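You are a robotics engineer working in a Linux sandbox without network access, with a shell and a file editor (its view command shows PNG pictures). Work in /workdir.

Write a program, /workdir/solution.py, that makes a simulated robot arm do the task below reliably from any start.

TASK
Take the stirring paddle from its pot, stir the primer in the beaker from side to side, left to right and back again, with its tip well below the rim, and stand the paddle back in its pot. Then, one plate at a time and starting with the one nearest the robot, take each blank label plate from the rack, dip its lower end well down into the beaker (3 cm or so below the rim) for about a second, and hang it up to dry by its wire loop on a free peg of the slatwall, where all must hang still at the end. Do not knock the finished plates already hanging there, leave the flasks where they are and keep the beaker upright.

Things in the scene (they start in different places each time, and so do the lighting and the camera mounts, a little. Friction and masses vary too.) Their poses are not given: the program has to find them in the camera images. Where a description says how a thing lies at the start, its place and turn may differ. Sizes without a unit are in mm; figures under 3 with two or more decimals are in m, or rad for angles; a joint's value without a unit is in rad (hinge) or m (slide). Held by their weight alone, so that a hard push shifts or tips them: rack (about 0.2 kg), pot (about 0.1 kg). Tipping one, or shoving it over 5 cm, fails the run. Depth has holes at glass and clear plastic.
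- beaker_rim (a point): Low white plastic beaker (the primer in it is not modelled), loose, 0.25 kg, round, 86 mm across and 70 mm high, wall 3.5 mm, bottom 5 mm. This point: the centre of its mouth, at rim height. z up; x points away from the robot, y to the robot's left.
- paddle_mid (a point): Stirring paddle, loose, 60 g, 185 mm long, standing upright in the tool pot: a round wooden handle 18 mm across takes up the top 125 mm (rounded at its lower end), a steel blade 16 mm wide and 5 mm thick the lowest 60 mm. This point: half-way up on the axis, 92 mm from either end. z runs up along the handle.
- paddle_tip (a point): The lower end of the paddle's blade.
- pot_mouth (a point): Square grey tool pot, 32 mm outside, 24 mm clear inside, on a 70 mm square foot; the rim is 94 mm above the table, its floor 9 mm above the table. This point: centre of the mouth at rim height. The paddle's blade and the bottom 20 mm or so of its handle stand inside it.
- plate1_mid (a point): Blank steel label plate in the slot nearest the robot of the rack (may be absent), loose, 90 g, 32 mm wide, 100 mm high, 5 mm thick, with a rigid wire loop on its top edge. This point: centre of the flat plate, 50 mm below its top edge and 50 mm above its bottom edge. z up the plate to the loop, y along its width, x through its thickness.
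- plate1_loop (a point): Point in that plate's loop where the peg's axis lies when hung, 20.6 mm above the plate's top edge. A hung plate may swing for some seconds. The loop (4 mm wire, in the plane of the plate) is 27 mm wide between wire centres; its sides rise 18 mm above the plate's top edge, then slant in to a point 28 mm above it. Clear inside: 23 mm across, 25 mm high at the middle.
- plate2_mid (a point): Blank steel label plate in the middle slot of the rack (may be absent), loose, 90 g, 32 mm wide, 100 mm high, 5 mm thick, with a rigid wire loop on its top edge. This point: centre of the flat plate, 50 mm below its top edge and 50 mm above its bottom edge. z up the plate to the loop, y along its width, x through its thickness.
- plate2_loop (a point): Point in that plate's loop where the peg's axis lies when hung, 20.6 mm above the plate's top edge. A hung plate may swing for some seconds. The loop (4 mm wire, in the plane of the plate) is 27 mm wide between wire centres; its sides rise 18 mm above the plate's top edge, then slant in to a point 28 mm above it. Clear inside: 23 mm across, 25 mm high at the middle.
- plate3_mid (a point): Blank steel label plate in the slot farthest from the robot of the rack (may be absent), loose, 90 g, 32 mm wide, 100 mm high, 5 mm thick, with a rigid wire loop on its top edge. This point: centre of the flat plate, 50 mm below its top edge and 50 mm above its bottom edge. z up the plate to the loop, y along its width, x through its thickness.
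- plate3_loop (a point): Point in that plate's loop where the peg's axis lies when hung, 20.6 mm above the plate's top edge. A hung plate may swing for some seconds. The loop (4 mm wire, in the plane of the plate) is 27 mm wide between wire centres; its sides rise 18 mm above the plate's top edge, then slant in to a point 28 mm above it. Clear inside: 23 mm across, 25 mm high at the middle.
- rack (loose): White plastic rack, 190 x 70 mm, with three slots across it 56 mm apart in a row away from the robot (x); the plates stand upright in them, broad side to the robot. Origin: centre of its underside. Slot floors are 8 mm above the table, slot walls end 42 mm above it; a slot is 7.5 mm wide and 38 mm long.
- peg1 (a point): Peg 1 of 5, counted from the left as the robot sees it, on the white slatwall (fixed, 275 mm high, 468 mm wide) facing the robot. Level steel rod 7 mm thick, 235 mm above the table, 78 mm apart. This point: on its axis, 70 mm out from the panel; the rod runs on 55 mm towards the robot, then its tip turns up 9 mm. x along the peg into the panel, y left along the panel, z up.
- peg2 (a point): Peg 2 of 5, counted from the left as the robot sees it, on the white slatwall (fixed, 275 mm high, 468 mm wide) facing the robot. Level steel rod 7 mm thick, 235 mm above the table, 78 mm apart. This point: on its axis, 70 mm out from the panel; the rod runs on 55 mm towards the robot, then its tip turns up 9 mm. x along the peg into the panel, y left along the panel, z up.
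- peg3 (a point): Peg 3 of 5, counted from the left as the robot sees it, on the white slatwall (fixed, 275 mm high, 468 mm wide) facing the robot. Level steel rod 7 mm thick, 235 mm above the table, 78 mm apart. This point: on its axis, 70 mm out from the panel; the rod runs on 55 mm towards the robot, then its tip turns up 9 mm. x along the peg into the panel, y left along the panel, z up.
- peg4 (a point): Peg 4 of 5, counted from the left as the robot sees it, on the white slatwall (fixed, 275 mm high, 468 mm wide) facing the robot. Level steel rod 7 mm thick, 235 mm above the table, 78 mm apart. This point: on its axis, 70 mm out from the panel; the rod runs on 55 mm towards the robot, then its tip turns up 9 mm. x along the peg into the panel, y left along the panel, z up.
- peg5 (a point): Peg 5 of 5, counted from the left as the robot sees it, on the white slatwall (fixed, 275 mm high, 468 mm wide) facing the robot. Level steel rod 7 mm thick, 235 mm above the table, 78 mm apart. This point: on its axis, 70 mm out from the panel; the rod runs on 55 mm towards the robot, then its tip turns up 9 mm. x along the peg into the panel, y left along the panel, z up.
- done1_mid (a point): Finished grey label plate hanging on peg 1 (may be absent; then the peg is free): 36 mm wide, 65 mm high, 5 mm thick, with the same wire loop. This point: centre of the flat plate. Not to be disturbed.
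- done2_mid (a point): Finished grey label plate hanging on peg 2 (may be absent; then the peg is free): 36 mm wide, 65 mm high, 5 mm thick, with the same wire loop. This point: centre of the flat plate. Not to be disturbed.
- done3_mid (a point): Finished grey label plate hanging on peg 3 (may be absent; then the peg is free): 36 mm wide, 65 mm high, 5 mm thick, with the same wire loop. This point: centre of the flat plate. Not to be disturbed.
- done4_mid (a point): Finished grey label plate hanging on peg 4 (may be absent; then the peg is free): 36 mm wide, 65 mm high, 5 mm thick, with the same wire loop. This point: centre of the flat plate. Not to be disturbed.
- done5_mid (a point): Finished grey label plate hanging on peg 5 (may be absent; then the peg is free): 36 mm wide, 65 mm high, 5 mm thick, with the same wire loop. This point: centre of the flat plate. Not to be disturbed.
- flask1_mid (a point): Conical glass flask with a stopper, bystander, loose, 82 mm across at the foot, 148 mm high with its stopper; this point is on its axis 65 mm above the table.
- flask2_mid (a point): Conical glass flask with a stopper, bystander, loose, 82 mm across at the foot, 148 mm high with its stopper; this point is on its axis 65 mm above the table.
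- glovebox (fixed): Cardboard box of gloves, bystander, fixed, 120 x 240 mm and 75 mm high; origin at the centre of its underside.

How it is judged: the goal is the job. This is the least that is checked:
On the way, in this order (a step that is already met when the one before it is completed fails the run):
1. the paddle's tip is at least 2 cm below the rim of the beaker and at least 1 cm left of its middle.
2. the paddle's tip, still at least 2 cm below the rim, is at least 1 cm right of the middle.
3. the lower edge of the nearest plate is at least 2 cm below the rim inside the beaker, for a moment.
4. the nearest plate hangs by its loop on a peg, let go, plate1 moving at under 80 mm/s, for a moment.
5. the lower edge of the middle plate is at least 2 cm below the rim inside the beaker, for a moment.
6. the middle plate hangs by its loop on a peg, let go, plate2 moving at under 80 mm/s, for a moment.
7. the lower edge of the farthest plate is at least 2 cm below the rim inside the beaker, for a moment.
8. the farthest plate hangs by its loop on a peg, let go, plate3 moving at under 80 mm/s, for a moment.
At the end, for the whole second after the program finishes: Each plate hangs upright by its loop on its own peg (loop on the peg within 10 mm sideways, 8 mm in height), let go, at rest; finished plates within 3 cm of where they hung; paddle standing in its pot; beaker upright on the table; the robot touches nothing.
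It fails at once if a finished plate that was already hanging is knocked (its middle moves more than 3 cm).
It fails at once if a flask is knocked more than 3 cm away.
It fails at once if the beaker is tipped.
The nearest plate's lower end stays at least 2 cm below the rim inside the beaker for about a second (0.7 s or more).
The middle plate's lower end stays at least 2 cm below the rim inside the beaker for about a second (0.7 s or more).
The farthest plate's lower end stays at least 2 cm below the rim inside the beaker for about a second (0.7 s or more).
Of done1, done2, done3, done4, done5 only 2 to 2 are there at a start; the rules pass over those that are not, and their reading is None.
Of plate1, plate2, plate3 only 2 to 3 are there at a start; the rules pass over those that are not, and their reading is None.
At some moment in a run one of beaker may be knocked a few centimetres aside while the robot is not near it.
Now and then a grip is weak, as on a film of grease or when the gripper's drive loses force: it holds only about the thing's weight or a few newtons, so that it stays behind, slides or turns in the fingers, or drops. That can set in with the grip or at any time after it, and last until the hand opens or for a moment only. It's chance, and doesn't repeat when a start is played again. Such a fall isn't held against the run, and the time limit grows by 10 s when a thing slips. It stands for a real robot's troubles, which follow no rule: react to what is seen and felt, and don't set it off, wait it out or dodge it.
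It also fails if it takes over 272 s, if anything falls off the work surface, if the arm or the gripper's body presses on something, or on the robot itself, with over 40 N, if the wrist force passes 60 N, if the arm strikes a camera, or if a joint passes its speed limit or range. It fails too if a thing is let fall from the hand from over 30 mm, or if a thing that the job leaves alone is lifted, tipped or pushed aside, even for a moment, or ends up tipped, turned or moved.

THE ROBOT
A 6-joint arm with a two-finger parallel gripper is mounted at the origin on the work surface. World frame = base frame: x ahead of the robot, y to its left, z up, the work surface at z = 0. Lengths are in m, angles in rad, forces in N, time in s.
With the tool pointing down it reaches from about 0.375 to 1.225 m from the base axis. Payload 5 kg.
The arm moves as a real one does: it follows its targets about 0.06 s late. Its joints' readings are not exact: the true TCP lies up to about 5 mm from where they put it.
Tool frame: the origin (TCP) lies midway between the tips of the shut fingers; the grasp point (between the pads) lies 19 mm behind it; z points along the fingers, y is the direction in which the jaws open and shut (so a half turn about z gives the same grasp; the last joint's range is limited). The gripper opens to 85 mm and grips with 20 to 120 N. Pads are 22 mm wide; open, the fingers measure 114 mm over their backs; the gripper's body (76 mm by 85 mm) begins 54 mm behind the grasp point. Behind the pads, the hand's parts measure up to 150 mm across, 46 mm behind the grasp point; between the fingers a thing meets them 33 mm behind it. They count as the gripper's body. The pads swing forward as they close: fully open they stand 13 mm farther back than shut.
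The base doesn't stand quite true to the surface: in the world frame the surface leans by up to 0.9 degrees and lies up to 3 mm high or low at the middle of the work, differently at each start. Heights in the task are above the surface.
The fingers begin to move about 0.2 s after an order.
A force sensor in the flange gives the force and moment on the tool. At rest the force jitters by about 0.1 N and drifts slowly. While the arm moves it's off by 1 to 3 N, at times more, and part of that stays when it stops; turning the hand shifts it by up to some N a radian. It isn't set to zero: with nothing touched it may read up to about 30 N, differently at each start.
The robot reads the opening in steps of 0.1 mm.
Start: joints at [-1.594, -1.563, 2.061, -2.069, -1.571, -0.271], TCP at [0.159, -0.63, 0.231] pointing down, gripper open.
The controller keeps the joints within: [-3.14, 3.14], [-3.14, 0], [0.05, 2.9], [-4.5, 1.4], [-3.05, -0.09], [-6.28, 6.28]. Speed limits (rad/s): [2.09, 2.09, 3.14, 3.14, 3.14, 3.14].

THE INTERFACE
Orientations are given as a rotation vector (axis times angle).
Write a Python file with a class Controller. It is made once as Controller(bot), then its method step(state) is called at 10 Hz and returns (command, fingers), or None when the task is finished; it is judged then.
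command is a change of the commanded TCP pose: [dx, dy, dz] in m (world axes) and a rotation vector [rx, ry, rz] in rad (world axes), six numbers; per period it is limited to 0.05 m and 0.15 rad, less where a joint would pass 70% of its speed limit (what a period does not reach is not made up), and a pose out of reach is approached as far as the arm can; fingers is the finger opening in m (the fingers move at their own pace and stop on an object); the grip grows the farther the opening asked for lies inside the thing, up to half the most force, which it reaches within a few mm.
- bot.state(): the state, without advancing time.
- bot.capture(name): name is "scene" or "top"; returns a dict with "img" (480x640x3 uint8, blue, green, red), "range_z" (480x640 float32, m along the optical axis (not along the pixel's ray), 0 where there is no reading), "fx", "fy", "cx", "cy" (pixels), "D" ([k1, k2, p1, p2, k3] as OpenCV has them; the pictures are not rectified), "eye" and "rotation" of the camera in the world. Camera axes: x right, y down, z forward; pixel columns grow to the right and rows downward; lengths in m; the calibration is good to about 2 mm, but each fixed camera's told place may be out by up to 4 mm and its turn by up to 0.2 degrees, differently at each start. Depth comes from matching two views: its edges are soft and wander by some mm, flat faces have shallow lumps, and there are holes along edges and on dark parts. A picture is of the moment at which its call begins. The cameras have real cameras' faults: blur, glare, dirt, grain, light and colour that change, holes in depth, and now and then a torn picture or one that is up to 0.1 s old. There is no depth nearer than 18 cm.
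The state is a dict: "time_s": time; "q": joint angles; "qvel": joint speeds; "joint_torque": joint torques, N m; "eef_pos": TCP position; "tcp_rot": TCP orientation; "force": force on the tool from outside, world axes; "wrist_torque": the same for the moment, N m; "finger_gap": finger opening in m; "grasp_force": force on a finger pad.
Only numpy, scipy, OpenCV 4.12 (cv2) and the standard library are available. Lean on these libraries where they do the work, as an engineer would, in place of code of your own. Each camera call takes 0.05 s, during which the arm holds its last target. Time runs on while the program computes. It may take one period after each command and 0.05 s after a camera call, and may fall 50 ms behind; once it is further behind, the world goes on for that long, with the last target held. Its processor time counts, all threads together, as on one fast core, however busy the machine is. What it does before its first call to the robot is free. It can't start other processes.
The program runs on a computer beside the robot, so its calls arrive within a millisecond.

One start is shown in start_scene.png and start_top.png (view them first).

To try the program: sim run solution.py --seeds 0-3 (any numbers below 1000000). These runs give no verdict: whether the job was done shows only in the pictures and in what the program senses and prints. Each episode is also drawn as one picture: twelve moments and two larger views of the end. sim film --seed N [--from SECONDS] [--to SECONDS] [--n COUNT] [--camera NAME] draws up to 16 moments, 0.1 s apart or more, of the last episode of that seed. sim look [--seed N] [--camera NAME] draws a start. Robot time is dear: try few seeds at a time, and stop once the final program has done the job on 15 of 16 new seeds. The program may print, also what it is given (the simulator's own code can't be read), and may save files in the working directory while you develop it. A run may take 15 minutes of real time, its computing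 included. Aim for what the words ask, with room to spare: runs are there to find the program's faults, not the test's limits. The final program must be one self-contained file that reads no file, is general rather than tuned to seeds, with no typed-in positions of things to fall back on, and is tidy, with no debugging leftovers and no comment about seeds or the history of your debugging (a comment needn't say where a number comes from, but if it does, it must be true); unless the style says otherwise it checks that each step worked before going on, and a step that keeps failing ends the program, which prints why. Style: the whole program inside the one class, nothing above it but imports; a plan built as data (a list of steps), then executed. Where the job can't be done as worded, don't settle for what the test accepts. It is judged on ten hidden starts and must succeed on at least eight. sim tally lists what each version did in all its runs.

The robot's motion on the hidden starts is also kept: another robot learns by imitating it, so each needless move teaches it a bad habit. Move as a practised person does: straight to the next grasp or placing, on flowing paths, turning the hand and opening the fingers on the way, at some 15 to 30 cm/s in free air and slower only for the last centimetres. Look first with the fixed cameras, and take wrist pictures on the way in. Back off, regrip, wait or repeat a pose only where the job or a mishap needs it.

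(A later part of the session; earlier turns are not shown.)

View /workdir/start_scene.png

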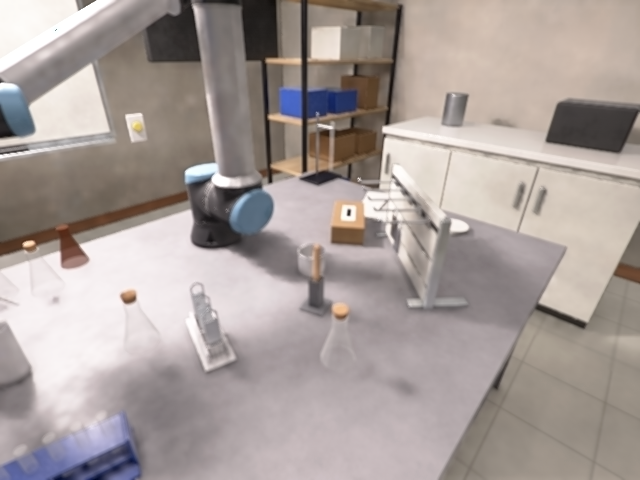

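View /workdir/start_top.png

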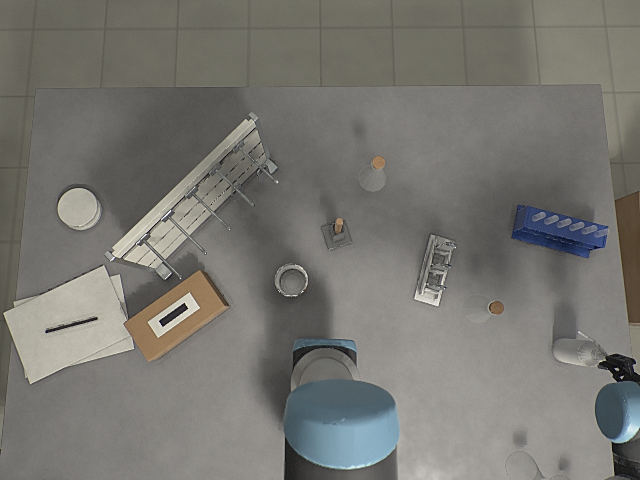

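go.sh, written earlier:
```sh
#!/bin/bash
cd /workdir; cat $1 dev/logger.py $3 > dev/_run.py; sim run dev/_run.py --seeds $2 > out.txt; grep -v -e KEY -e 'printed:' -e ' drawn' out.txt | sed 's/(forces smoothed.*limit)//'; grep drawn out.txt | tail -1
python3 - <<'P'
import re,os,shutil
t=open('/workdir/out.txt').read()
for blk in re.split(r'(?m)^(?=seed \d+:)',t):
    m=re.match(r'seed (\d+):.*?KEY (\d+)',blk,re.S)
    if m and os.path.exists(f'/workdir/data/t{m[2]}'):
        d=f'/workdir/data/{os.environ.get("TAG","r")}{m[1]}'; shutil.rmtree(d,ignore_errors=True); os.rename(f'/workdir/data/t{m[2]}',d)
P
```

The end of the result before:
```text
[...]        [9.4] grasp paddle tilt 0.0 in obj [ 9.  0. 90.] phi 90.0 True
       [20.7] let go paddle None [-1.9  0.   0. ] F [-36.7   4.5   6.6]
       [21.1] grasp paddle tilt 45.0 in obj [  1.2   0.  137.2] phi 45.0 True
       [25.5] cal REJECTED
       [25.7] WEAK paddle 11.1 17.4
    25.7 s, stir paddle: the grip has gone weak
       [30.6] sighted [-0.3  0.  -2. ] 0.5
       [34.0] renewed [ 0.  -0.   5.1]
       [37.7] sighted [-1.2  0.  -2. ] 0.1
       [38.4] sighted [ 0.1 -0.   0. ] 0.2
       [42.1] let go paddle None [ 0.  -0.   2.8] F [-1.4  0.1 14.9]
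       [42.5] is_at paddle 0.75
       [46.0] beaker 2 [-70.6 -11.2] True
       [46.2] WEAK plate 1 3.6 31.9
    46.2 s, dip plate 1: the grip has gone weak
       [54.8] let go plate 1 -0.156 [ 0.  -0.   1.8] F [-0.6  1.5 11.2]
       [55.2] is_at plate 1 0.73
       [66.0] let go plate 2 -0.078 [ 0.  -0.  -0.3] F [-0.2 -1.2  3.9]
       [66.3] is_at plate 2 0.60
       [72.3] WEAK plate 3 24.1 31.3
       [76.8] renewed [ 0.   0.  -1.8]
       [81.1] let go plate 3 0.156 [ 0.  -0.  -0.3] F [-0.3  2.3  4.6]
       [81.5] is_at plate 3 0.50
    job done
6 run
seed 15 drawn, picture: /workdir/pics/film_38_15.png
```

```bash
cd /workdir; cat > dev/t12.py <<'E'
from t8 import *
rows=[]
for d in sys.argv[1:]:
    L,N=rec.read(d); b=PB(d); c=Controller(b); list(c.survey(None)); rb=rec.Bot(d)
    for i in range(10,14):
        k=rb.get(i)
        if k[0]=='top': b.set(i,1); c.state=k[1]; print(d,k[1]['time_s'],c.hand_offset(c.look('top'))*1000)
    top,sc=c.before; print('pot',xy(c.pot),'scene shift',(c.mounts['scene'][:3,3]-rb.get(5)[2]['eye'])*1000)
    row=[]
    def crop(v,P,marks,r=25):
        u,vv,_=c.project(v,P); x0,y0=int(u)-r,int(vv)-r; im=cv2.resize(np.clip(v['img'][y0:y0+2*r,x0:x0+2*r]*1.3,0,255).astype('u1'),(450,450),interpolation=cv2.INTER_CUBIC)
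        for M in marks: cv2.polylines(im,[((np.c_[c.project(v,M)[:2]]-(x0,y0)+.5)*225/r).astype('i4')],True,(0,0,255))
        return im
    mouth=c.apply(c.pot,[(.012,.012,.094),(-.012,.012,.094),(-.012,-.012,.094),(.012,-.012,.094)]); cen=c.apply(c.pot,(0,0,.11)); tp=c.apply(c.pot,c.circle(.009,.194).reshape(-1,3))
    row+=[crop(top,cen,[mouth,tp]),crop(sc,cen,[mouth,tp])]
    S=[n for n in N if n[0]=='sight']
    for n in (S[1],S[-1]): b.set(n[1],3); row.append(crop(c.look('scene',3),cen,[mouth]))
    rows.append(np.hstack(row))
    F=np.array([l[0]['force'] for l in L]); j=[k for k in range(50,len(L)) if np.linalg.norm(F[k]-F[k-4])>9][0]
    for k in range(j-3,j+2): print('  ',round(L[k][0]['time_s'],1),L[k][0]['eef_pos']*1000,F[k]-F[j-5],L[k][0]['wrist_torque']-L[j-5][0]['wrist_torque'])
    print('   grasp at',[l[0]['eef_pos']*1000 for l in L if l[0]['grasp_force']>1][0])
cv2.imwrite('/workdir/pics/A.png',np.vstack(rows))
E
python3 dev/t12.py i11 i12 i13; python3 dev/t8.py i10 i14
```

View /workdir/pics/A.png

View /workdir/pics/F0.png

```text
i11 4.175 [-4.    -0.25  -1.774]
i11 5.125 [-3.75   0.25  -1.315]
pot [ 0.618 -0.031 -0.375] scene shift [-2.708 -0.231 -3.804]
   8.8 [428.824  41.586 170.32 ] [ 0.094 -0.812  6.448] [-0.422 -0.017 -0.006]
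   8.9 [428.797  51.748 170.278] [ 0.846 -1.594  6.66 ] [-0.428 -0.034 -0.011]
   9.0 [428.771  58.095 170.298] [-0.514 -0.901  6.622] [-0.457 -0.028 -0.016]
   9.1 [429.431  59.539 169.781] [-0.474 -1.709 24.042] [-0.669 -0.11  -0.019]
   9.2 [428.616  59.796 171.698] [-0.365  0.567 -1.105] [ 0.135  0.067 -0.   ]
   grasp at [621.991 -30.143 151.854]
i12 3.9583 [ 0.25   1.    -4.608]
i12 4.9083 [ 0.75   1.5   -5.422]
pot [ 0.594 -0.136  0.164] scene shift [ 6.247 -1.961 -7.875]
   8.6 [462.03   21.043 167.483] [-0.802  0.435  0.457] [ 0.116  0.012 -0.003]
   8.7 [462.444  30.944 167.887] [-0.142 -1.676  5.758] [-0.592 -0.027 -0.014]
   8.8 [462.395  37.299 167.855] [ 0.68  -0.774  5.585] [-0.597  0.01  -0.022]
   8.9 [462.925  38.802 167.257] [-0.724  0.593 21.929] [-0.349 -0.056  0.018]
   9.0 [462.221  39.031 169.166] [-0.385 -0.021 -1.851] [ 0.144  0.088 -0.023]
   grasp at [ 592.147 -136.432  151.032]
i13 3.8167 [-4.75  -7.5    8.569]
i13 4.7667 [0.5   2.    0.341]
pot [ 0.499 -0.031  0.059] scene shift [-1.372  4.128  5.844]
   10.4 [503.097 -34.125 252.789] [-2.204 -0.785 -0.492] [0.025 0.018 0.018]
   10.5 [502.996 -34.034 245.139] [-1.477 -0.639  0.481] [0.038 0.027 0.005]
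   10.6 [502.997 -34.012 240.727] [-1.57  -0.963 -0.356] [0.032 0.033 0.023]
   10.7 [504.248 -34.496 239.05 ] [-3.58  2.18 35.86] [ 1.037  1.264 -0.011]
   10.8 [503.69  -34.294 240.25 ] [-1.766  0.636 -1.855] [ 0.056  0.069 -0.006]
   grasp at [504.658 -23.645 154.944]
i10 plate 3.3 [663, 426, 215, 74, 51] [np.float64(-0.99), np.float64(-1.72), np.float64(-0.8), np.float64(-1.61), np.float64(-0.81), np.float64(-0.84)] (array([0.227, 0.067, 0.131]), array([0.062, 0.047, 0.997]), np.float64(-0.04))
i10 plate 3.8 [421, 281, 234, 24, 8] [np.float64(-0.77), np.float64(-1.05), np.float64(-0.8), np.float64(-0.97), np.float64(-1.1), np.float64(-1.76)] (array([0.223, 0.111, 0.128]), array([0.044, 0.057, 0.997]), np.float64(0.07))
i10 plate 3.2 [387, 211, 44, 15] [np.float64(-0.82), np.float64(-1.38), np.float64(-0.81), np.float64(-1.36), np.float64(-0.77), np.float64(-0.75)] (array([0.437, 0.012, 0.007]), array([0.3  , 0.644, 0.704]), np.float64(-0.12))
i14 plate 2.6 [522, 310, 188, 79, 56] [np.float64(-0.75), np.float64(-1.69), np.float64(-2.16), np.float64(-0.91), np.float64(-0.85)] (array([0.485, 0.009, 0.002]), array([0.94 , 0.341, 0.   ]), np.float64(0.0))
i14 plate 2.4 [531, 79, 56, 56, 53] [np.float64(-2.31), np.float64(-0.91), np.float64(-0.82), np.float64(-0.68), np.float64(-0.57)] (array([ 0.542, -0.017,  0.003]), array([ 0.866, -0.501, -0.   ]), np.float64(0.0))
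```

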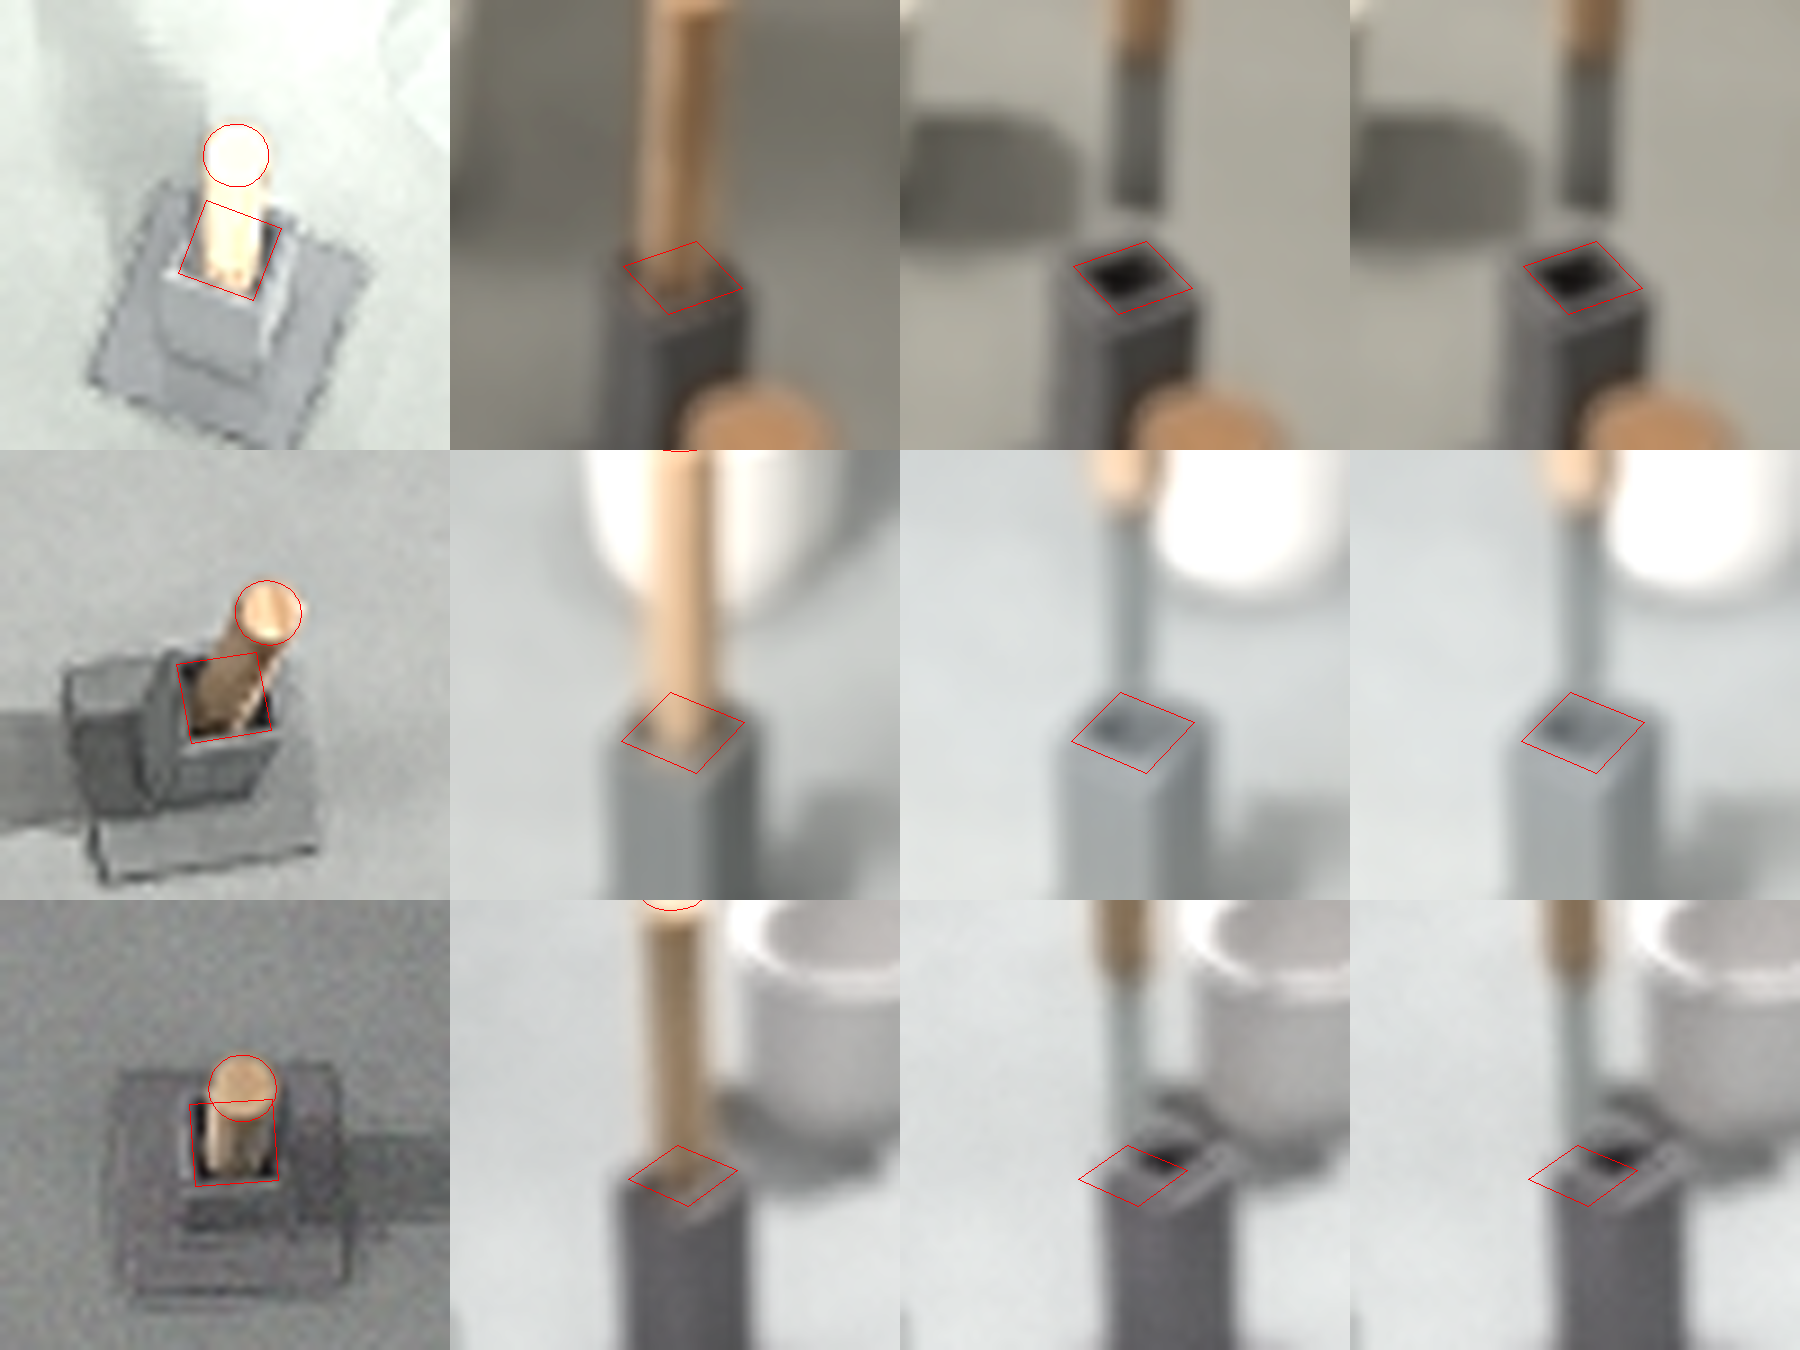

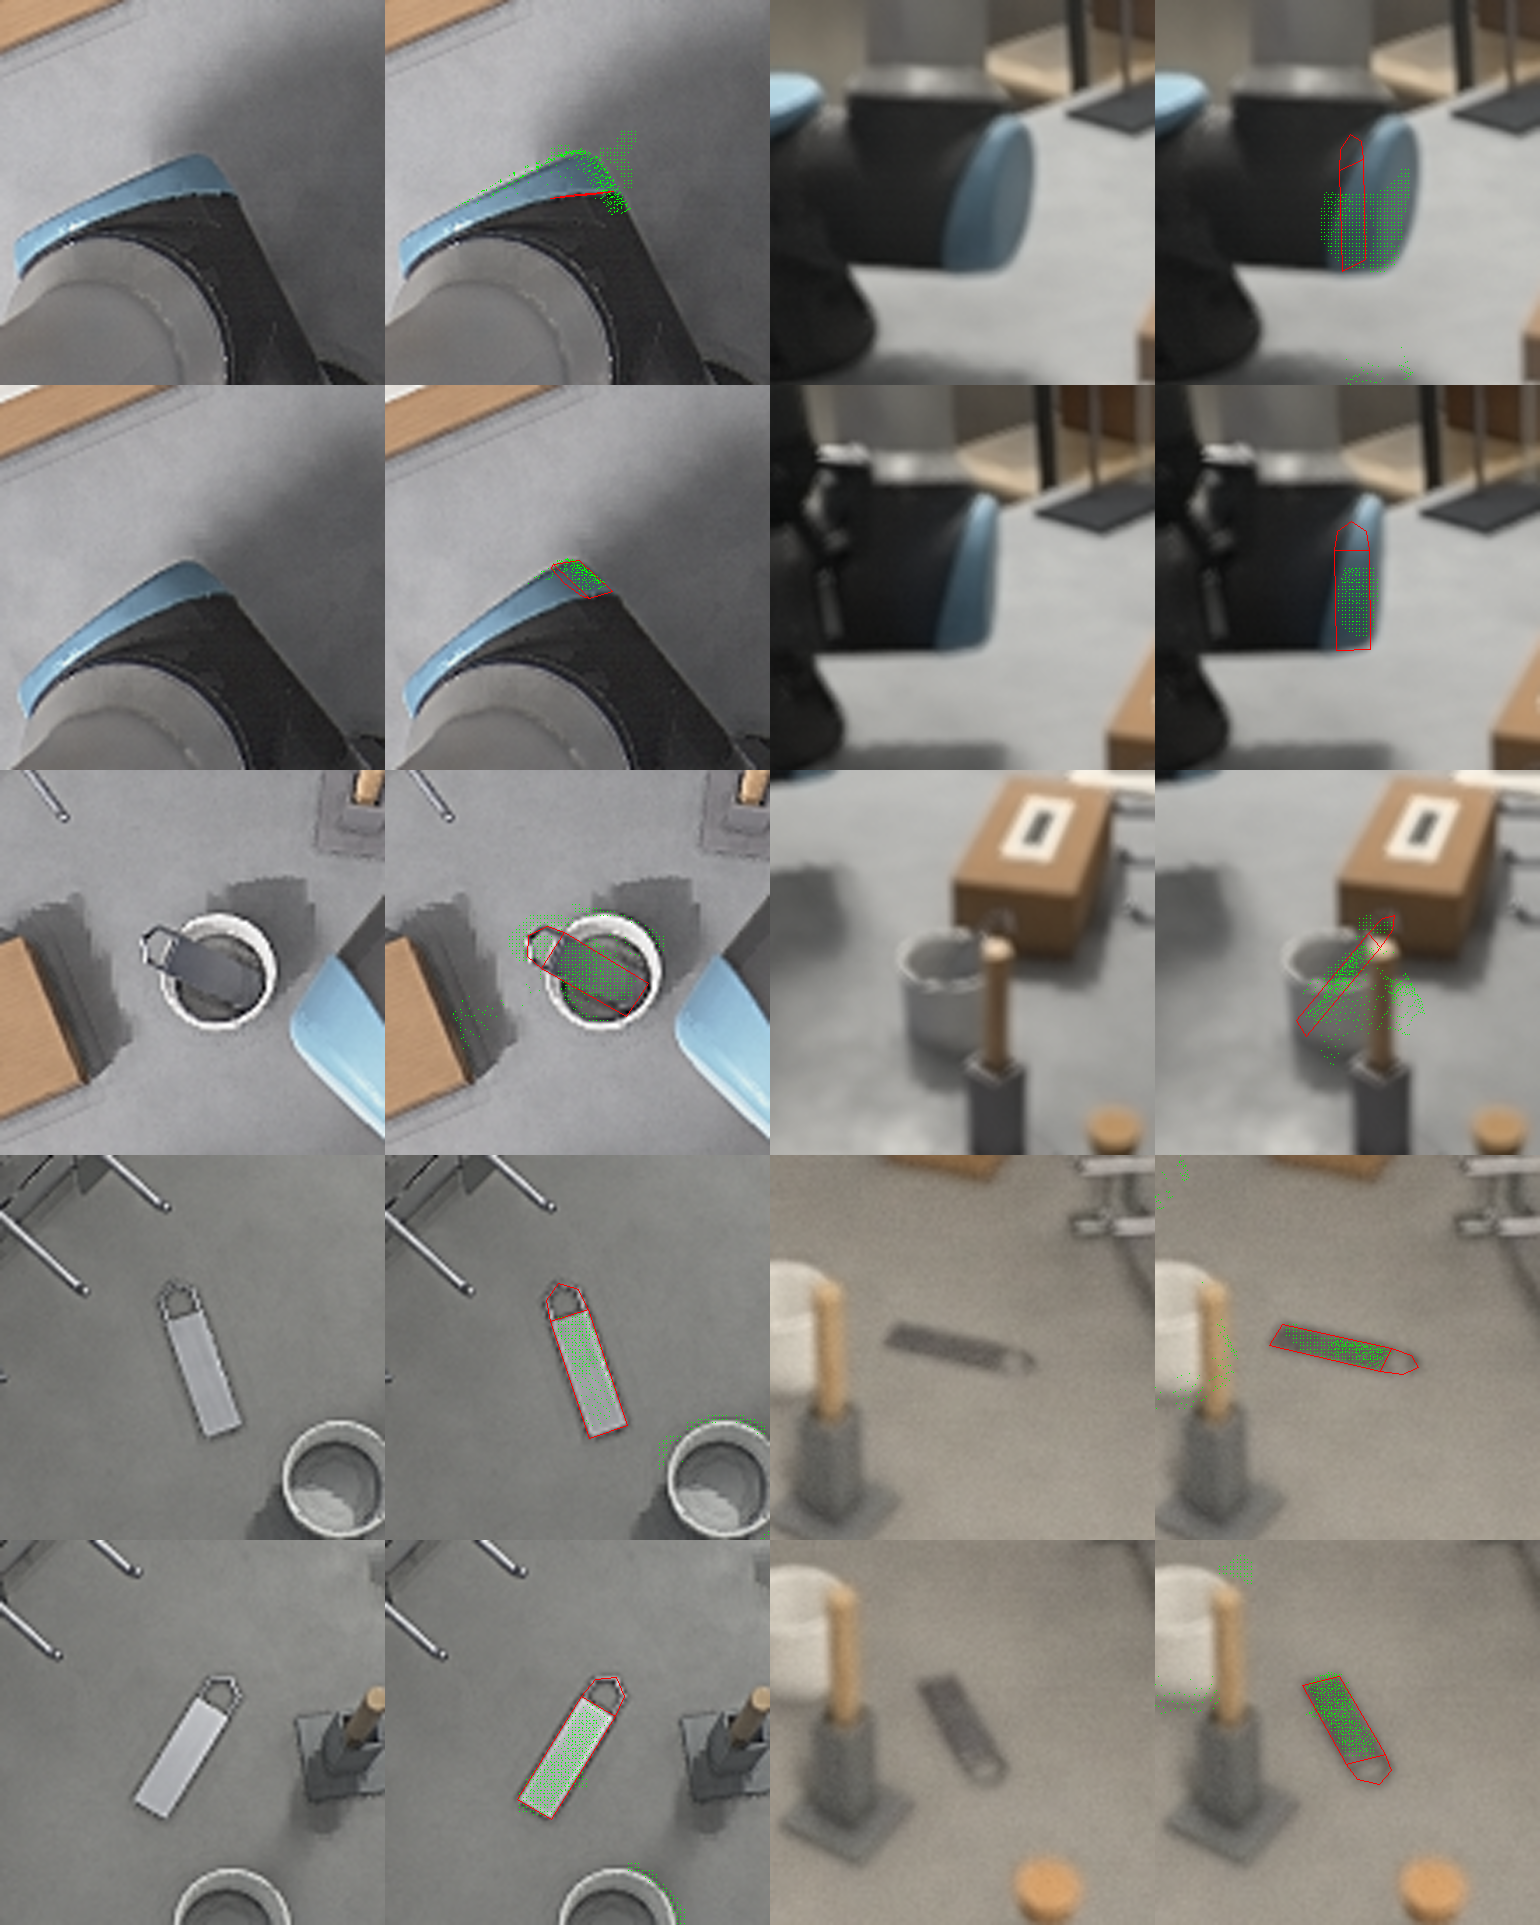

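```bash
cd /workdir; cat > /tmp/e.py <<'E'
import sys; sys.path.insert(0,'/workdir/dev')
from ed import *
meth('stand','''
    def stand(self, paddle):
        if self.held is None and self.in_pot(paddle):
            return
        yield from self.take(paddle)
        rim, floor = self.POT_RIM, self.POT_FLOOR
        place = self.choose_upright(paddle, self.pot, (floor, rim + 0.04), [self.pose])
        by_feel = paddle.unsure or paddle.askew
        heights, speeds = (((rim + 0.045, rim + 0.035), (0.1,)) if by_feel else
                           ((rim + 0.02, rim + 0.002, rim - 0.005, 0.04, floor + 0.003), (0.1, 0.02, self.NEAR, 0.07)))
        poses = [self.hand_for(self.raised(place, z)) for z in heights]
        paddle.askew = True
        for leg, _ in self.travel(-self.UP, [(poses[k:k + 2], speed) for k, speed in enumerate(speeds)]):
            if paddle.unsure and not by_feel and leg != "in":
                raise self.Mishap("the paddle may have shifted in the fingers")
            yield
        if by_feel:
            yield from self.feel_into_pot(place)
        elif not (yield from self.probe(0.012)) and not self.grip_is_weak():
            raise self.Mishap("the pot's floor was not felt")
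        yield from self.let_go(self.raised(self.pot, floor))
        if self.is_at([self.look("scene")], paddle, paddle.pose, 0.006) < -0.3:
            paddle.pose = None
            raise self.Mishap("the paddle does not stand in the pot")
''')
rep("    def sight_paddle(",'''    def feel_into_pot(self, place):
        """Put in a paddle whose tip is not known exactly: look, then try spots round about until the blade enters."""
        yield from self.sight_paddle()
        yield from self.move(self.hand_for(self.raised(place, self.POT_RIM + 0.02)), 0.07)
        scene = yield from self.sight_paddle()
        sight = self.pot[:2, 3] - scene["pose"][:2, 3]
        facing = self.frame(0, 0, 0, np.arctan2(sight[1], sight[0]))
        seen = self.fit_edges(scene, self.shade(scene), self.apply(np.linalg.inv(facing) @ self.pot, self.pot_column())
                              - self.apply(np.linalg.inv(facing), self.pot[:3, 3]),
                              self.shifted(facing, self.pot[:3, 3]), (0, 0.012, 0))
        place = self.shifted(place, (seen - self.pot)[:3, 3])
        for dx, dy in 0.0045 * np.array([(0, 0), (1, 0), (-1, 0), (0, 1), (0, -1), (2, 0), (-2, 0),
                                         (1, 1), (-1, -1), (1, -1), (-1, 1)]):
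            spot = self.shifted(place, self.apply(facing, (dx, dy, 0)))
            self.way_out = self.hand_for(self.raised(spot, self.POT_RIM + 0.02))
            yield from self.move(self.hand_for(self.raised(spot, self.POT_RIM + 0.008)), self.SLOW)
            if not (yield from self.probe(0.018)):
                break
            yield from self.move(self.raised(self.pose, 0.004), self.SLOW)
        else:
            raise self.Mishap("the blade does not find the pot's mouth")
        yield from self.move(self.hand_for(self.raised(spot, 0.042)), 0.06)
        for _ in range(6):
            above = (self.pose @ self.paddle.grip)[2, 3] - self.POT_FLOOR
            touched = yield from self.probe(above + 0.008, 4.0, 0.015)
            if (self.pose @ self.paddle.grip)[2, 3] < self.POT_FLOOR + 0.01 and (touched or self.grip_is_weak()):
                return
            # The handle's rounded end has met the rim, which pushes it towards the middle.
            aside = self.contact * (1, 1, 0) / max(np.hypot(*self.contact[:2]), 0.5)
            yield from self.move(self.shifted(self.pose, 0.002 * aside + 0.001 * self.UP), self.SLOW)
        raise self.Mishap("the paddle does not go down into the pot")

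    def sight_paddle(''')
rep('''        seen = seen @ self.frame(0, 0, stations[np.argmax(steps)] - 0.053)
        self.paddle.grip = np.linalg.inv(self.pose) @ seen @ self.frame(0, 0, 0.15) @ np.linalg.inv(pivot) @ believed
''','''        slide = stations[np.argmax(steps)] + 0.097 if self.paddle.unsure else 0.0
        self.paddle.grip = np.linalg.inv(self.pose) @ seen @ self.frame(0, 0, slide) @ np.linalg.inv(pivot) @ believed
        return scene
''')
rep('''        seen = self.fit_edges(scene, self.shade(scene), self.apply(np.linalg.inv(facing) @ self.pot, self.pot_column())
                              - self.apply(np.linalg.inv(facing), self.pot[:3, 3]),
                              self.shifted(facing, self.pot[:3, 3]), (0, 0.012, 0))
''','''        half = 0.016 * np.abs(facing[:2, 1] @ self.pot[:2, :2]).sum()
        sides = np.vstack([self.outline([(0, y, 0.03), (0, y, 0.09)], False) for y in (-half, half)])
        seen = self.fit_edges(scene, self.shade(scene), sides, self.shifted(facing, self.pot[:3, 3]), (0, 0.012, 0))
''')
rep("    def has_hold(self):",'''    def hand_for(self, pose):
        """Pose of the hand that puts the held thing at `pose`."""
        return pose @ np.linalg.inv(self.held.grip)

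    def has_hold(self):''')
rep("return self.shifted(place, (0, y, z)) @ np.linalg.inv(thing.grip)\n\n        way_in","return self.hand_for(self.shifted(place, (0, y, z)))\n\n        way_in")
rep("""            force = self.felt(unloaded)
            if force[2] > threshold or np.linalg.norm(force) > 2 * self.BUMP:
                self.pose = self.raised(self.pose, self.tcp()[2, 3] - self.pose[2, 3] + min(force[2] / 12000, 0.002))
                return True""","""            force = self.contact = self.felt(unloaded)
            if force[2] > threshold or np.linalg.norm(force) > 2 * self.BUMP:
                # Take back the part of the command that the arm has not followed, and the give of the contact.
                self.pose = self.raised(self.pose, self.tcp()[2, 3] - self.pose[2, 3] + force[2] / 30000)
                return True""")
rep("""                mishap = self.Mishap(f"touched something ({np.linalg.norm(force):.0f} N)")
                mishap.force = force
                raise mishap""","""                self.contact = force
                raise self.Mishap(f"touched something ({np.linalg.norm(force):.0f} N)")""")
rep("""        try:
            for leg, _ in self.travel(self.wall""","""        self.contact = np.zeros(3)
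        try:
            for leg, _ in self.travel(self.wall""")
rep("except self.Mishap as mishap:\n            plate.unsure","except self.Mishap:\n            plate.unsure")
rep('push = getattr(mishap, "force", np.zeros(3)) @ self.wall[:3, :3]','push = self.contact @ self.wall[:3, :3]')
rep("if np.hypot(*push[1:]) > 2:","if np.hypot(*push[1:]) > 3:")
rep("        self.held = None\n        self.peg_shift = np.zeros(3)","        self.held = None\n        self.contact = np.zeros(3)      # the force last felt on touching something\n        self.peg_shift = np.zeros(3)    # correction to the pegs' places, from knocks against them")
meth('grasp','''
    def grasp(self, thing):
        grasp, gap, on_table = self.choose_grasp(thing)
        way_in = [grasp @ self.frame(0, 0, -0.06), self.raised(grasp, 0.005) if on_table else grasp]
        aim, descending = not self.offset.any() and grasp[2, 2] < -0.99, 0
        for leg, left in self.travel(grasp[:3, 2], [(way_in, 0.05 if thing.fallen else 0.12)], thing, gap):
            descending += leg == "in"
            if leg == "route":
                self.opening = gap
            if aim and descending == 3:
                # The hand has been going straight down, so a late picture spoils only the height.
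                offset = self.hand_offset(self.look("top"))
                self.offset = self.offset if offset is None else np.clip(offset, -0.007, 0.007) * (1, 1, 0)
            if left == 0 and not on_table:
                self.opening = thing.width - 0.008
            yield
        if on_table:
            yield from self.probe(0.014, speed=self.CREEP)
            swing = self.pad_retreat(gap) - self.pad_retreat(thing.width)
            yield from self.move(self.pose @ self.frame(0, 0, -swing), self.SLOW)
        yield from self.close_on(thing)
        top = self.look("top")
        self.calibrate(top)
        self.track_beaker([top, self.look("scene")])
        grip = np.linalg.inv(self.pose) @ thing.pose
        if thing is self.paddle and not thing.fallen:
            # If the jaws closed off centre, they have taken the pot along.
            self.pot = self.shifted(self.pot, (np.clip(grip[1, 3], -0.0015, 0.0015) - grip[1, 3]) * self.pose[:3, 1])
        thing.grip = self.between_jaws(grip)
        thing.unsure = thing.askew = thing.fallen
        self.way_out = self.lift_out(thing)
''')
rep("""    FAST, NEAR, SLOW, TOUCH = 0.28, 0.14, 0.035, 0.012      # speeds""","""    FAST, NEAR, SLOW = 0.28, 0.14, 0.035
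    TOUCH, CREEP = 0.012, 0.006         # speeds when feeling for a thing, and for the hard table""")
rep("""self.raised(hand, 0.018)], 0.07)]):
            yield
        yield from self.probe(0.03)""","""self.raised(hand, 0.012)], 0.06)]):
            yield
        yield from self.probe(0.025, speed=self.CREEP)""")
rep("hand = place @ np.linalg.inv(thing.grip)\n        for _","hand = self.hand_for(place)\n        for _")
rep("def grasp_pose(self, pose, height, tilt, gap):","def grasp_pose(self, pose, height, tilt, gap, reach=0.019):")
rep("self.DOWN @ self.frame(0, 0, 0.019)\n        corner","self.DOWN @ self.frame(0, 0, reach)\n        corner")
meth('choose_grasp','''
    def choose_grasp(self, thing):
        """Grasp across the thing's width near its upper end, as nearly along its length as there is room for.

        Returns the pose, the opening to come in with, and whether the fingertips meet the table."""
        if thing.kind == "plate":
            rolls, heights, middle = (0, 180), (0.097, 0.11, 0.085, 0.065, 0.045, 0.025), 0.055
        else:
            rolls, heights, middle = range(0, 360, 15), (0.162, 0.145, 0.12, 0.09), 0.07
        styles = [(0.019, 0.024, 0.0)]      # how far the tips reach past the grip, spare opening, cost
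        if thing.fallen:
            styles = [(0.019, 0.03, 0.0), (0.009, 0.026, 0.4), (0.009, 0.015, 1.0)]
        solids = self.solids([thing])
        options = []
        for roll, tilt, height, (reach, spare, cost) in product(np.radians(rolls), np.radians(range(-120, 121, 15)),
                                                                heights if thing.fallen else heights[:1], styles):
            gap = thing.width + spare
            grasp, on_table = self.grasp_pose(thing.pose @ self.frame(0, 0, 0, roll), height, tilt, gap, reach)
            beyond = ((thing.length - height) * np.cos(tilt) + reach) * (abs(tilt) < 0.7)
            if grasp[2, 2] > -0.6 or beyond > 0.053 or (on_table and (abs(grasp[2, 1]) > 0.15 or height >= heights[0])):
                continue
            cost += 0.3 * self.angle(grasp, self.rack @ self.DOWN)
            cost += (4 + grasp[2, 2] + 10 * abs(height - middle) if abs(tilt) > 0.8
                     else 1.5 * abs(tilt) + 25 * abs(heights[0] - height) + 100 * (height < middle))
            options.append((cost, lambda grasp=grasp, gap=gap: self.clearances(self.approach(grasp), gap, solids),
                            (grasp, gap, on_table)))
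        return self.cheapest(options, f"to grasp the {thing.name}")
''')
rep("def new_thing(name, kind, width, pose):","def new_thing(name, kind, width, length, pose):")
rep("kind=kind, width=width,","kind=kind, width=width, length=length,")
rep('"paddle", 0.018, self','"paddle", 0.018, 0.185, self')
rep('"plate", 0.032, self','"plate", 0.032, 0.13, self')
rep("""        to_solids = (self.distances(centres, solids) - balls[:, 3:]).min(1)
""","""        firsts = [k for k, solid in enumerate(solids) if k == 0 or solid[0] != solids[k - 1][0]]
        to_solids = np.minimum.reduceat((self.distances(centres, solids) - balls[:, 3:]).min(1), firsts, axis=1)
""")
rep("For each pose of the hand: its distance to each solid,","For each pose of the hand: its distance to each thing,")
rep("return [solid for solid in solids if solid[0] not in skip]","return [solid for solid in solids if not any(solid[0] is owner or solid[0] == owner for owner in skip)]")
rep("""        points = points[np.linalg.norm(points[:, :2] - spot[:2], axis=1) < 0.3]
""","""        off_arm = (np.hypot(points[:, 0], points[:, 1]) > 0.31) | (points[:, 2] < 0.02)
        points = points[off_arm & (np.linalg.norm(points[:, :2] - spot[:2], axis=1) < 0.3)]
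""")
# identify things by name rather than by comparing their fields
rep("solids.append((self.paddle, self","solids.append((self.paddle.name, self")
rep("solids += [(plate, plate.pose","solids += [(plate.name, plate.pose")
rep("if not any(solid[0] is owner or solid[0] == owner for owner in skip)]","if solid[0] not in skip]")
rep("self.solids([thing])","self.solids([thing.name])",0)
rep('self.solids([thing, "pot"','self.solids([thing.name, "pot"')
rep('self.solids([plate, ("peg", y)])','self.solids([plate.name, ("peg", y)])')
rep("self.solids([skip, self.held])","self.solids([thing.name for thing in (skip, self.held) if thing])")
rep("""        solids += [("wall", self.wall @ at(0.03, y)""","""        solids += [("wall foot", self.wall @ at(0.03, y)""")
rep("""solids += [("hung", self""","""solids += [(("hung", y), self""")
rep("""        for place in self.flasks:
            solids += [("flask", at""","""        for number, place in enumerate(self.flasks):
            solids += [(("flask", number), at""")
E
python3 /tmp/e.py; sed -i 's/def choose_grasp(self,thing,gap):/def choose_grasp(self,thing):/; s/g,t=super().choose_grasp(thing,gap)/g,gap,t=super().choose_grasp(thing)/; s/return g,t$/return g,gap,t/; s/thing.pose\[:3,2\])),t)/thing.pose[:3,2])),gap*1000,t)/; s/yield from super().sight_paddle();/r=yield from super().sight_paddle();/; s/np.degrees(self.angle(d,np.eye(4))))$/np.degrees(self.angle(d,np.eye(4)))); return r/' dev/x_dbg.py
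cat >> dev/x_dbg.py <<'E'
    def probe(self,*a,**k):
        r=yield from super().probe(*a,**k)
        if self.held is None or self.held.fallen or (self.held.askew and self.held is self.paddle and self.held.grip[2,3]>0): self.p('probe',r,self.contact,*([((self.pose@self.held.grip)[2,3]*1000)] if self.held else [self.pose[2,3]*1000]))
        return r
E
mk(){ (cat dev/x_dbg.py; echo "$1"; cat dev/x_inj.py) | sed 's/self.held.width+.001/self.held.width+.004/; s/self._drop=3/self._drop=4/' > /tmp/x.py; }; declare -f mk > dev/mk.sh
mk "SALT=0;WHICH=[0,1];WHEN=(1,4.5)"; TAG=i dev/go.sh solution.py 10-13 /tmp/x.py
```

```text
seed 10: ran (65.43 s, 2.88 s of it while the program computed)
  peaks : {'wrist_N': 29.91, 'joint_speed': 0.44}
       [12.3] probe True [-0.3  0.   8.6] 9.3
       [12.3] let go paddle None [0.  0.  0.3] F [-0.3 -0.2  8.4]
       [12.7] is_at paddle 0.88
       [17.5] INJECT plate 2 [452.4   9.1 206.5]
       [17.8] WEAK plate 2 0.0 36.0
       [17.8] beaker 1 [5.5 4.1] False
    18.3 s, dip plate 2: the plate 2 has slipped out
       [21.5] found plate [448.9   7.2   6.8] [14.7 67.4 72.4]
       [21.5] grasp plate 2 tilt 17.7 in obj [  4.5  -0.  102.2] phi 30.0 58.0 False
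    28.2 s, dip plate 2: the fingers did not close on it
       [31.9] beaker 2 [5.4 2.7] False
       [31.9] found plate [438.   11.5   7.3] [26.2 65.4 71. ]
       [31.9] grasp plate 2 tilt 1.6 in obj [  6.4   0.  103.6] phi 45.0 58.0 False
       [40.8] beaker 1 [6.  5.3] False
       [43.6] probe True [-2.8  2.  34. ] 8.5
       [43.6] renewed [ 0.   0.  -3.5]
       [44.4] cal REJECTED
       [48.0] probe True [-3.2  3.1  6.5] 115.3
       [48.0] let go plate 2 0.078 [ 0.  -0.   0.9] F [-0.7  4.2  6.9]
       [48.4] is_at plate 2 0.82
       [54.3] beaker 1 [34.  64.4] True
    54.3 s, dip plate 3: the beaker has moved
       [59.7] let go plate 3 0.156 [ 0. -0.  1.] F [0.5 1.6 4.5]
       [60.1] is_at plate 3 0.50
    job done
seed 11: ran (83.47 s, 0.17 s of it while the program computed)
  peaks : {'wrist_N': 24.8, 'joint_speed': 0.29}
       [8.1] INJECT paddle [424.5  55.9 170.7]
       [8.4] WEAK paddle 0.0 21.9
       [9.2] renewed [  0.    0.  -23.6]
       [11.5] sighted [11.5  0.   0. ] 0.0
       [12.2] sighted [-0.1 -0.   0. ] 0.3
       [13.6] probe True [-0.5 -0.7 11.4] 95.2
       [14.7] probe True [-0.3  0.   3.7] 95.5
       [16.0] probe True [ 0.6 -1.   9.8] 95.0
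       [17.2] probe True [-0.8 -1.8 11.6] 95.1
       [18.4] probe True [-0.5  0.   2.9] 95.4
       [19.7] probe True [-0.1 -0.6  7.7] 94.8
       [21.3] probe True [ 0.9 -0.2  2.7] 94.3
       [22.8] probe True [-0.1 -0.6 11.5] 95.1
       [24.2] probe True [-0.3 -0.8 11.3] 95.1
       [25.5] probe True [-0.2 -0.4 12. ] 95.2
       [26.9] probe True [ 0.3 -0.9 10.8] 95.1
    27.1 s, stand paddle: the blade does not find the pot's mouth
       [28.4] sighted [-0.4 -0.   0. ] 0.3
       [29.1] sighted [ 0.5 -0.   0. ] 0.5
       [30.5] probe True [ 0.1 -0.5 11.2] 95.2
       [31.7] probe True [ 0.  -0.5 11.9] 95.2
       [33.0] probe True [ 0.4 -0.2  9.5] 95.0
       [34.2] probe True [-0.8 -1.  11.5] 95.2
       [35.5] probe True [ 0.1 -0.9 12. ] 95.3
       [36.8] probe True [-0.6 -0.3  7.9] 94.9
       [39.2] probe False [ 0.7 -0.8  0.7] 84.0
       [42.3] probe True [ 0.3 -1.  13.6] 9.3
       [42.3] let go paddle None [ 6.5 -6.4  0.3] F [ 0.7 -0.3 13.7]
       [42.7] is_at paddle 0.88
       [45.5] beaker 2 [-14.4  30.7] True
       [52.3] let go plate 1 -0.078 [ 0.  -0.  -0.2] F [ 0.3 -3.1  5.7]
       [52.7] is_at plate 1 0.56
       [58.9] WEAK plate 2 10.1 31.7
       [61.3] renewed [ 0.   0.  -5.2]
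       [66.3] let go plate 2 0.156 [-0.   0.  -1.1] F [-0.8 -3.6  8.5]
       [66.7] is_at plate 2 0.18
       [71.0] beaker 2 [-5.1 -4.4] False
       [77.7] let go plate 3 0.0 [-0.  0. -0.] F [ 0.1 -3.3  7. ]
       [78.1] is_at plate 3 0.43
    job done
seed 12: ran (59.76 s, 0.06 s of it while the program computed)
  peaks : {'wrist_N': 20.27, 'joint_speed': 0.28}
       [8.1] INJECT paddle [464.5  15.9 165.9]
       [8.4] WEAK paddle 0.0 21.9
       [9.0] renewed [  0.   -0.  -23.5]
       [11.3] sighted [-9.8  0.   0.1] 2.0
       [12.0] sighted [-2.  -0.   0.1] 2.5
       [13.7] probe True [-1.6  0.8 12.9] 94.0
       [15.0] probe True [-1.8  1.4 11.1] 93.8
       [16.3] probe True [-0.3  0.4  7.1] 94.5
       [17.5] probe True [-1.7  0.3  5.1] 94.4
       [18.8] probe True [0.4 0.9 6.2] 94.4
       [20.9] probe False [-0.7 -0.3  0.4] 84.0
       [24.0] probe True [0.1 1.2 7.6] 8.6
       [24.0] let go paddle None [-5.6  7.1 -0.4] F [-0.8  0.9  8. ]
       [24.4] is_at paddle 0.90
       [27.1] beaker 2 [20.3 32.6] True
       [33.5] let go plate 1 0.0 [ 0.  -0.   3.4] F [ 0.1 -2.8  6.7]
       [33.9] is_at plate 1 0.82
       [43.7] let go plate 2 0.078 [-0.   0.   3.4] F [ 0.1 -2.5  7.2]
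       [44.1] is_at plate 2 0.70
       [54.0] let go plate 3 -0.078 [ 0. -0.  2.] F [ 0.1 -1.8  4.2]
       [54.4] is_at plate 3 0.53
    job done
seed 13: ran (53.26 s, 0.16 s of it while the program computed)
  peaks : {'wrist_N': 17.73, 'joint_speed': 0.32}
       [12.3] probe True [-1.1  0.2  9. ] 9.3
       [12.3] let go paddle None [ 0.  -0.   0.3] F [-0.7  0.5  9.1]
       [12.7] is_at paddle 0.90
       [15.4] WEAK plate 1 6.7 31.7
    15.4 s, dip plate 1: the grip has gone weak
       [19.2] INJECT plate 1 [417.9 152.3 118.9]
       [19.5] WEAK plate 1 0.0 36.0
       [20.2] renewed [  0.    0.  -29.9]
       [23.8] let go plate 1 0.0 [ 0.  -0.  -0.4] F [-1.2  1.5  6.6]
       [24.2] is_at plate 1 0.82
       [28.1] WEAK plate 2 6.3 31.7
    28.1 s, dip plate 2: the grip has gone weak
       [36.2] let go plate 2 0.156 [ 0.  -0.  -1.3] F [-0.6 -1.   8.4]
       [36.6] is_at plate 2 0.44
       [47.5] let go plate 3 -0.156 [ 0.  -0.  -0.1] F [ 0.6 -2.6  6.6]
       [47.9] is_at plate 3 0.79
    job done
4 run
seed 13 drawn, picture: /workdir/pics/film_42_13.png
```

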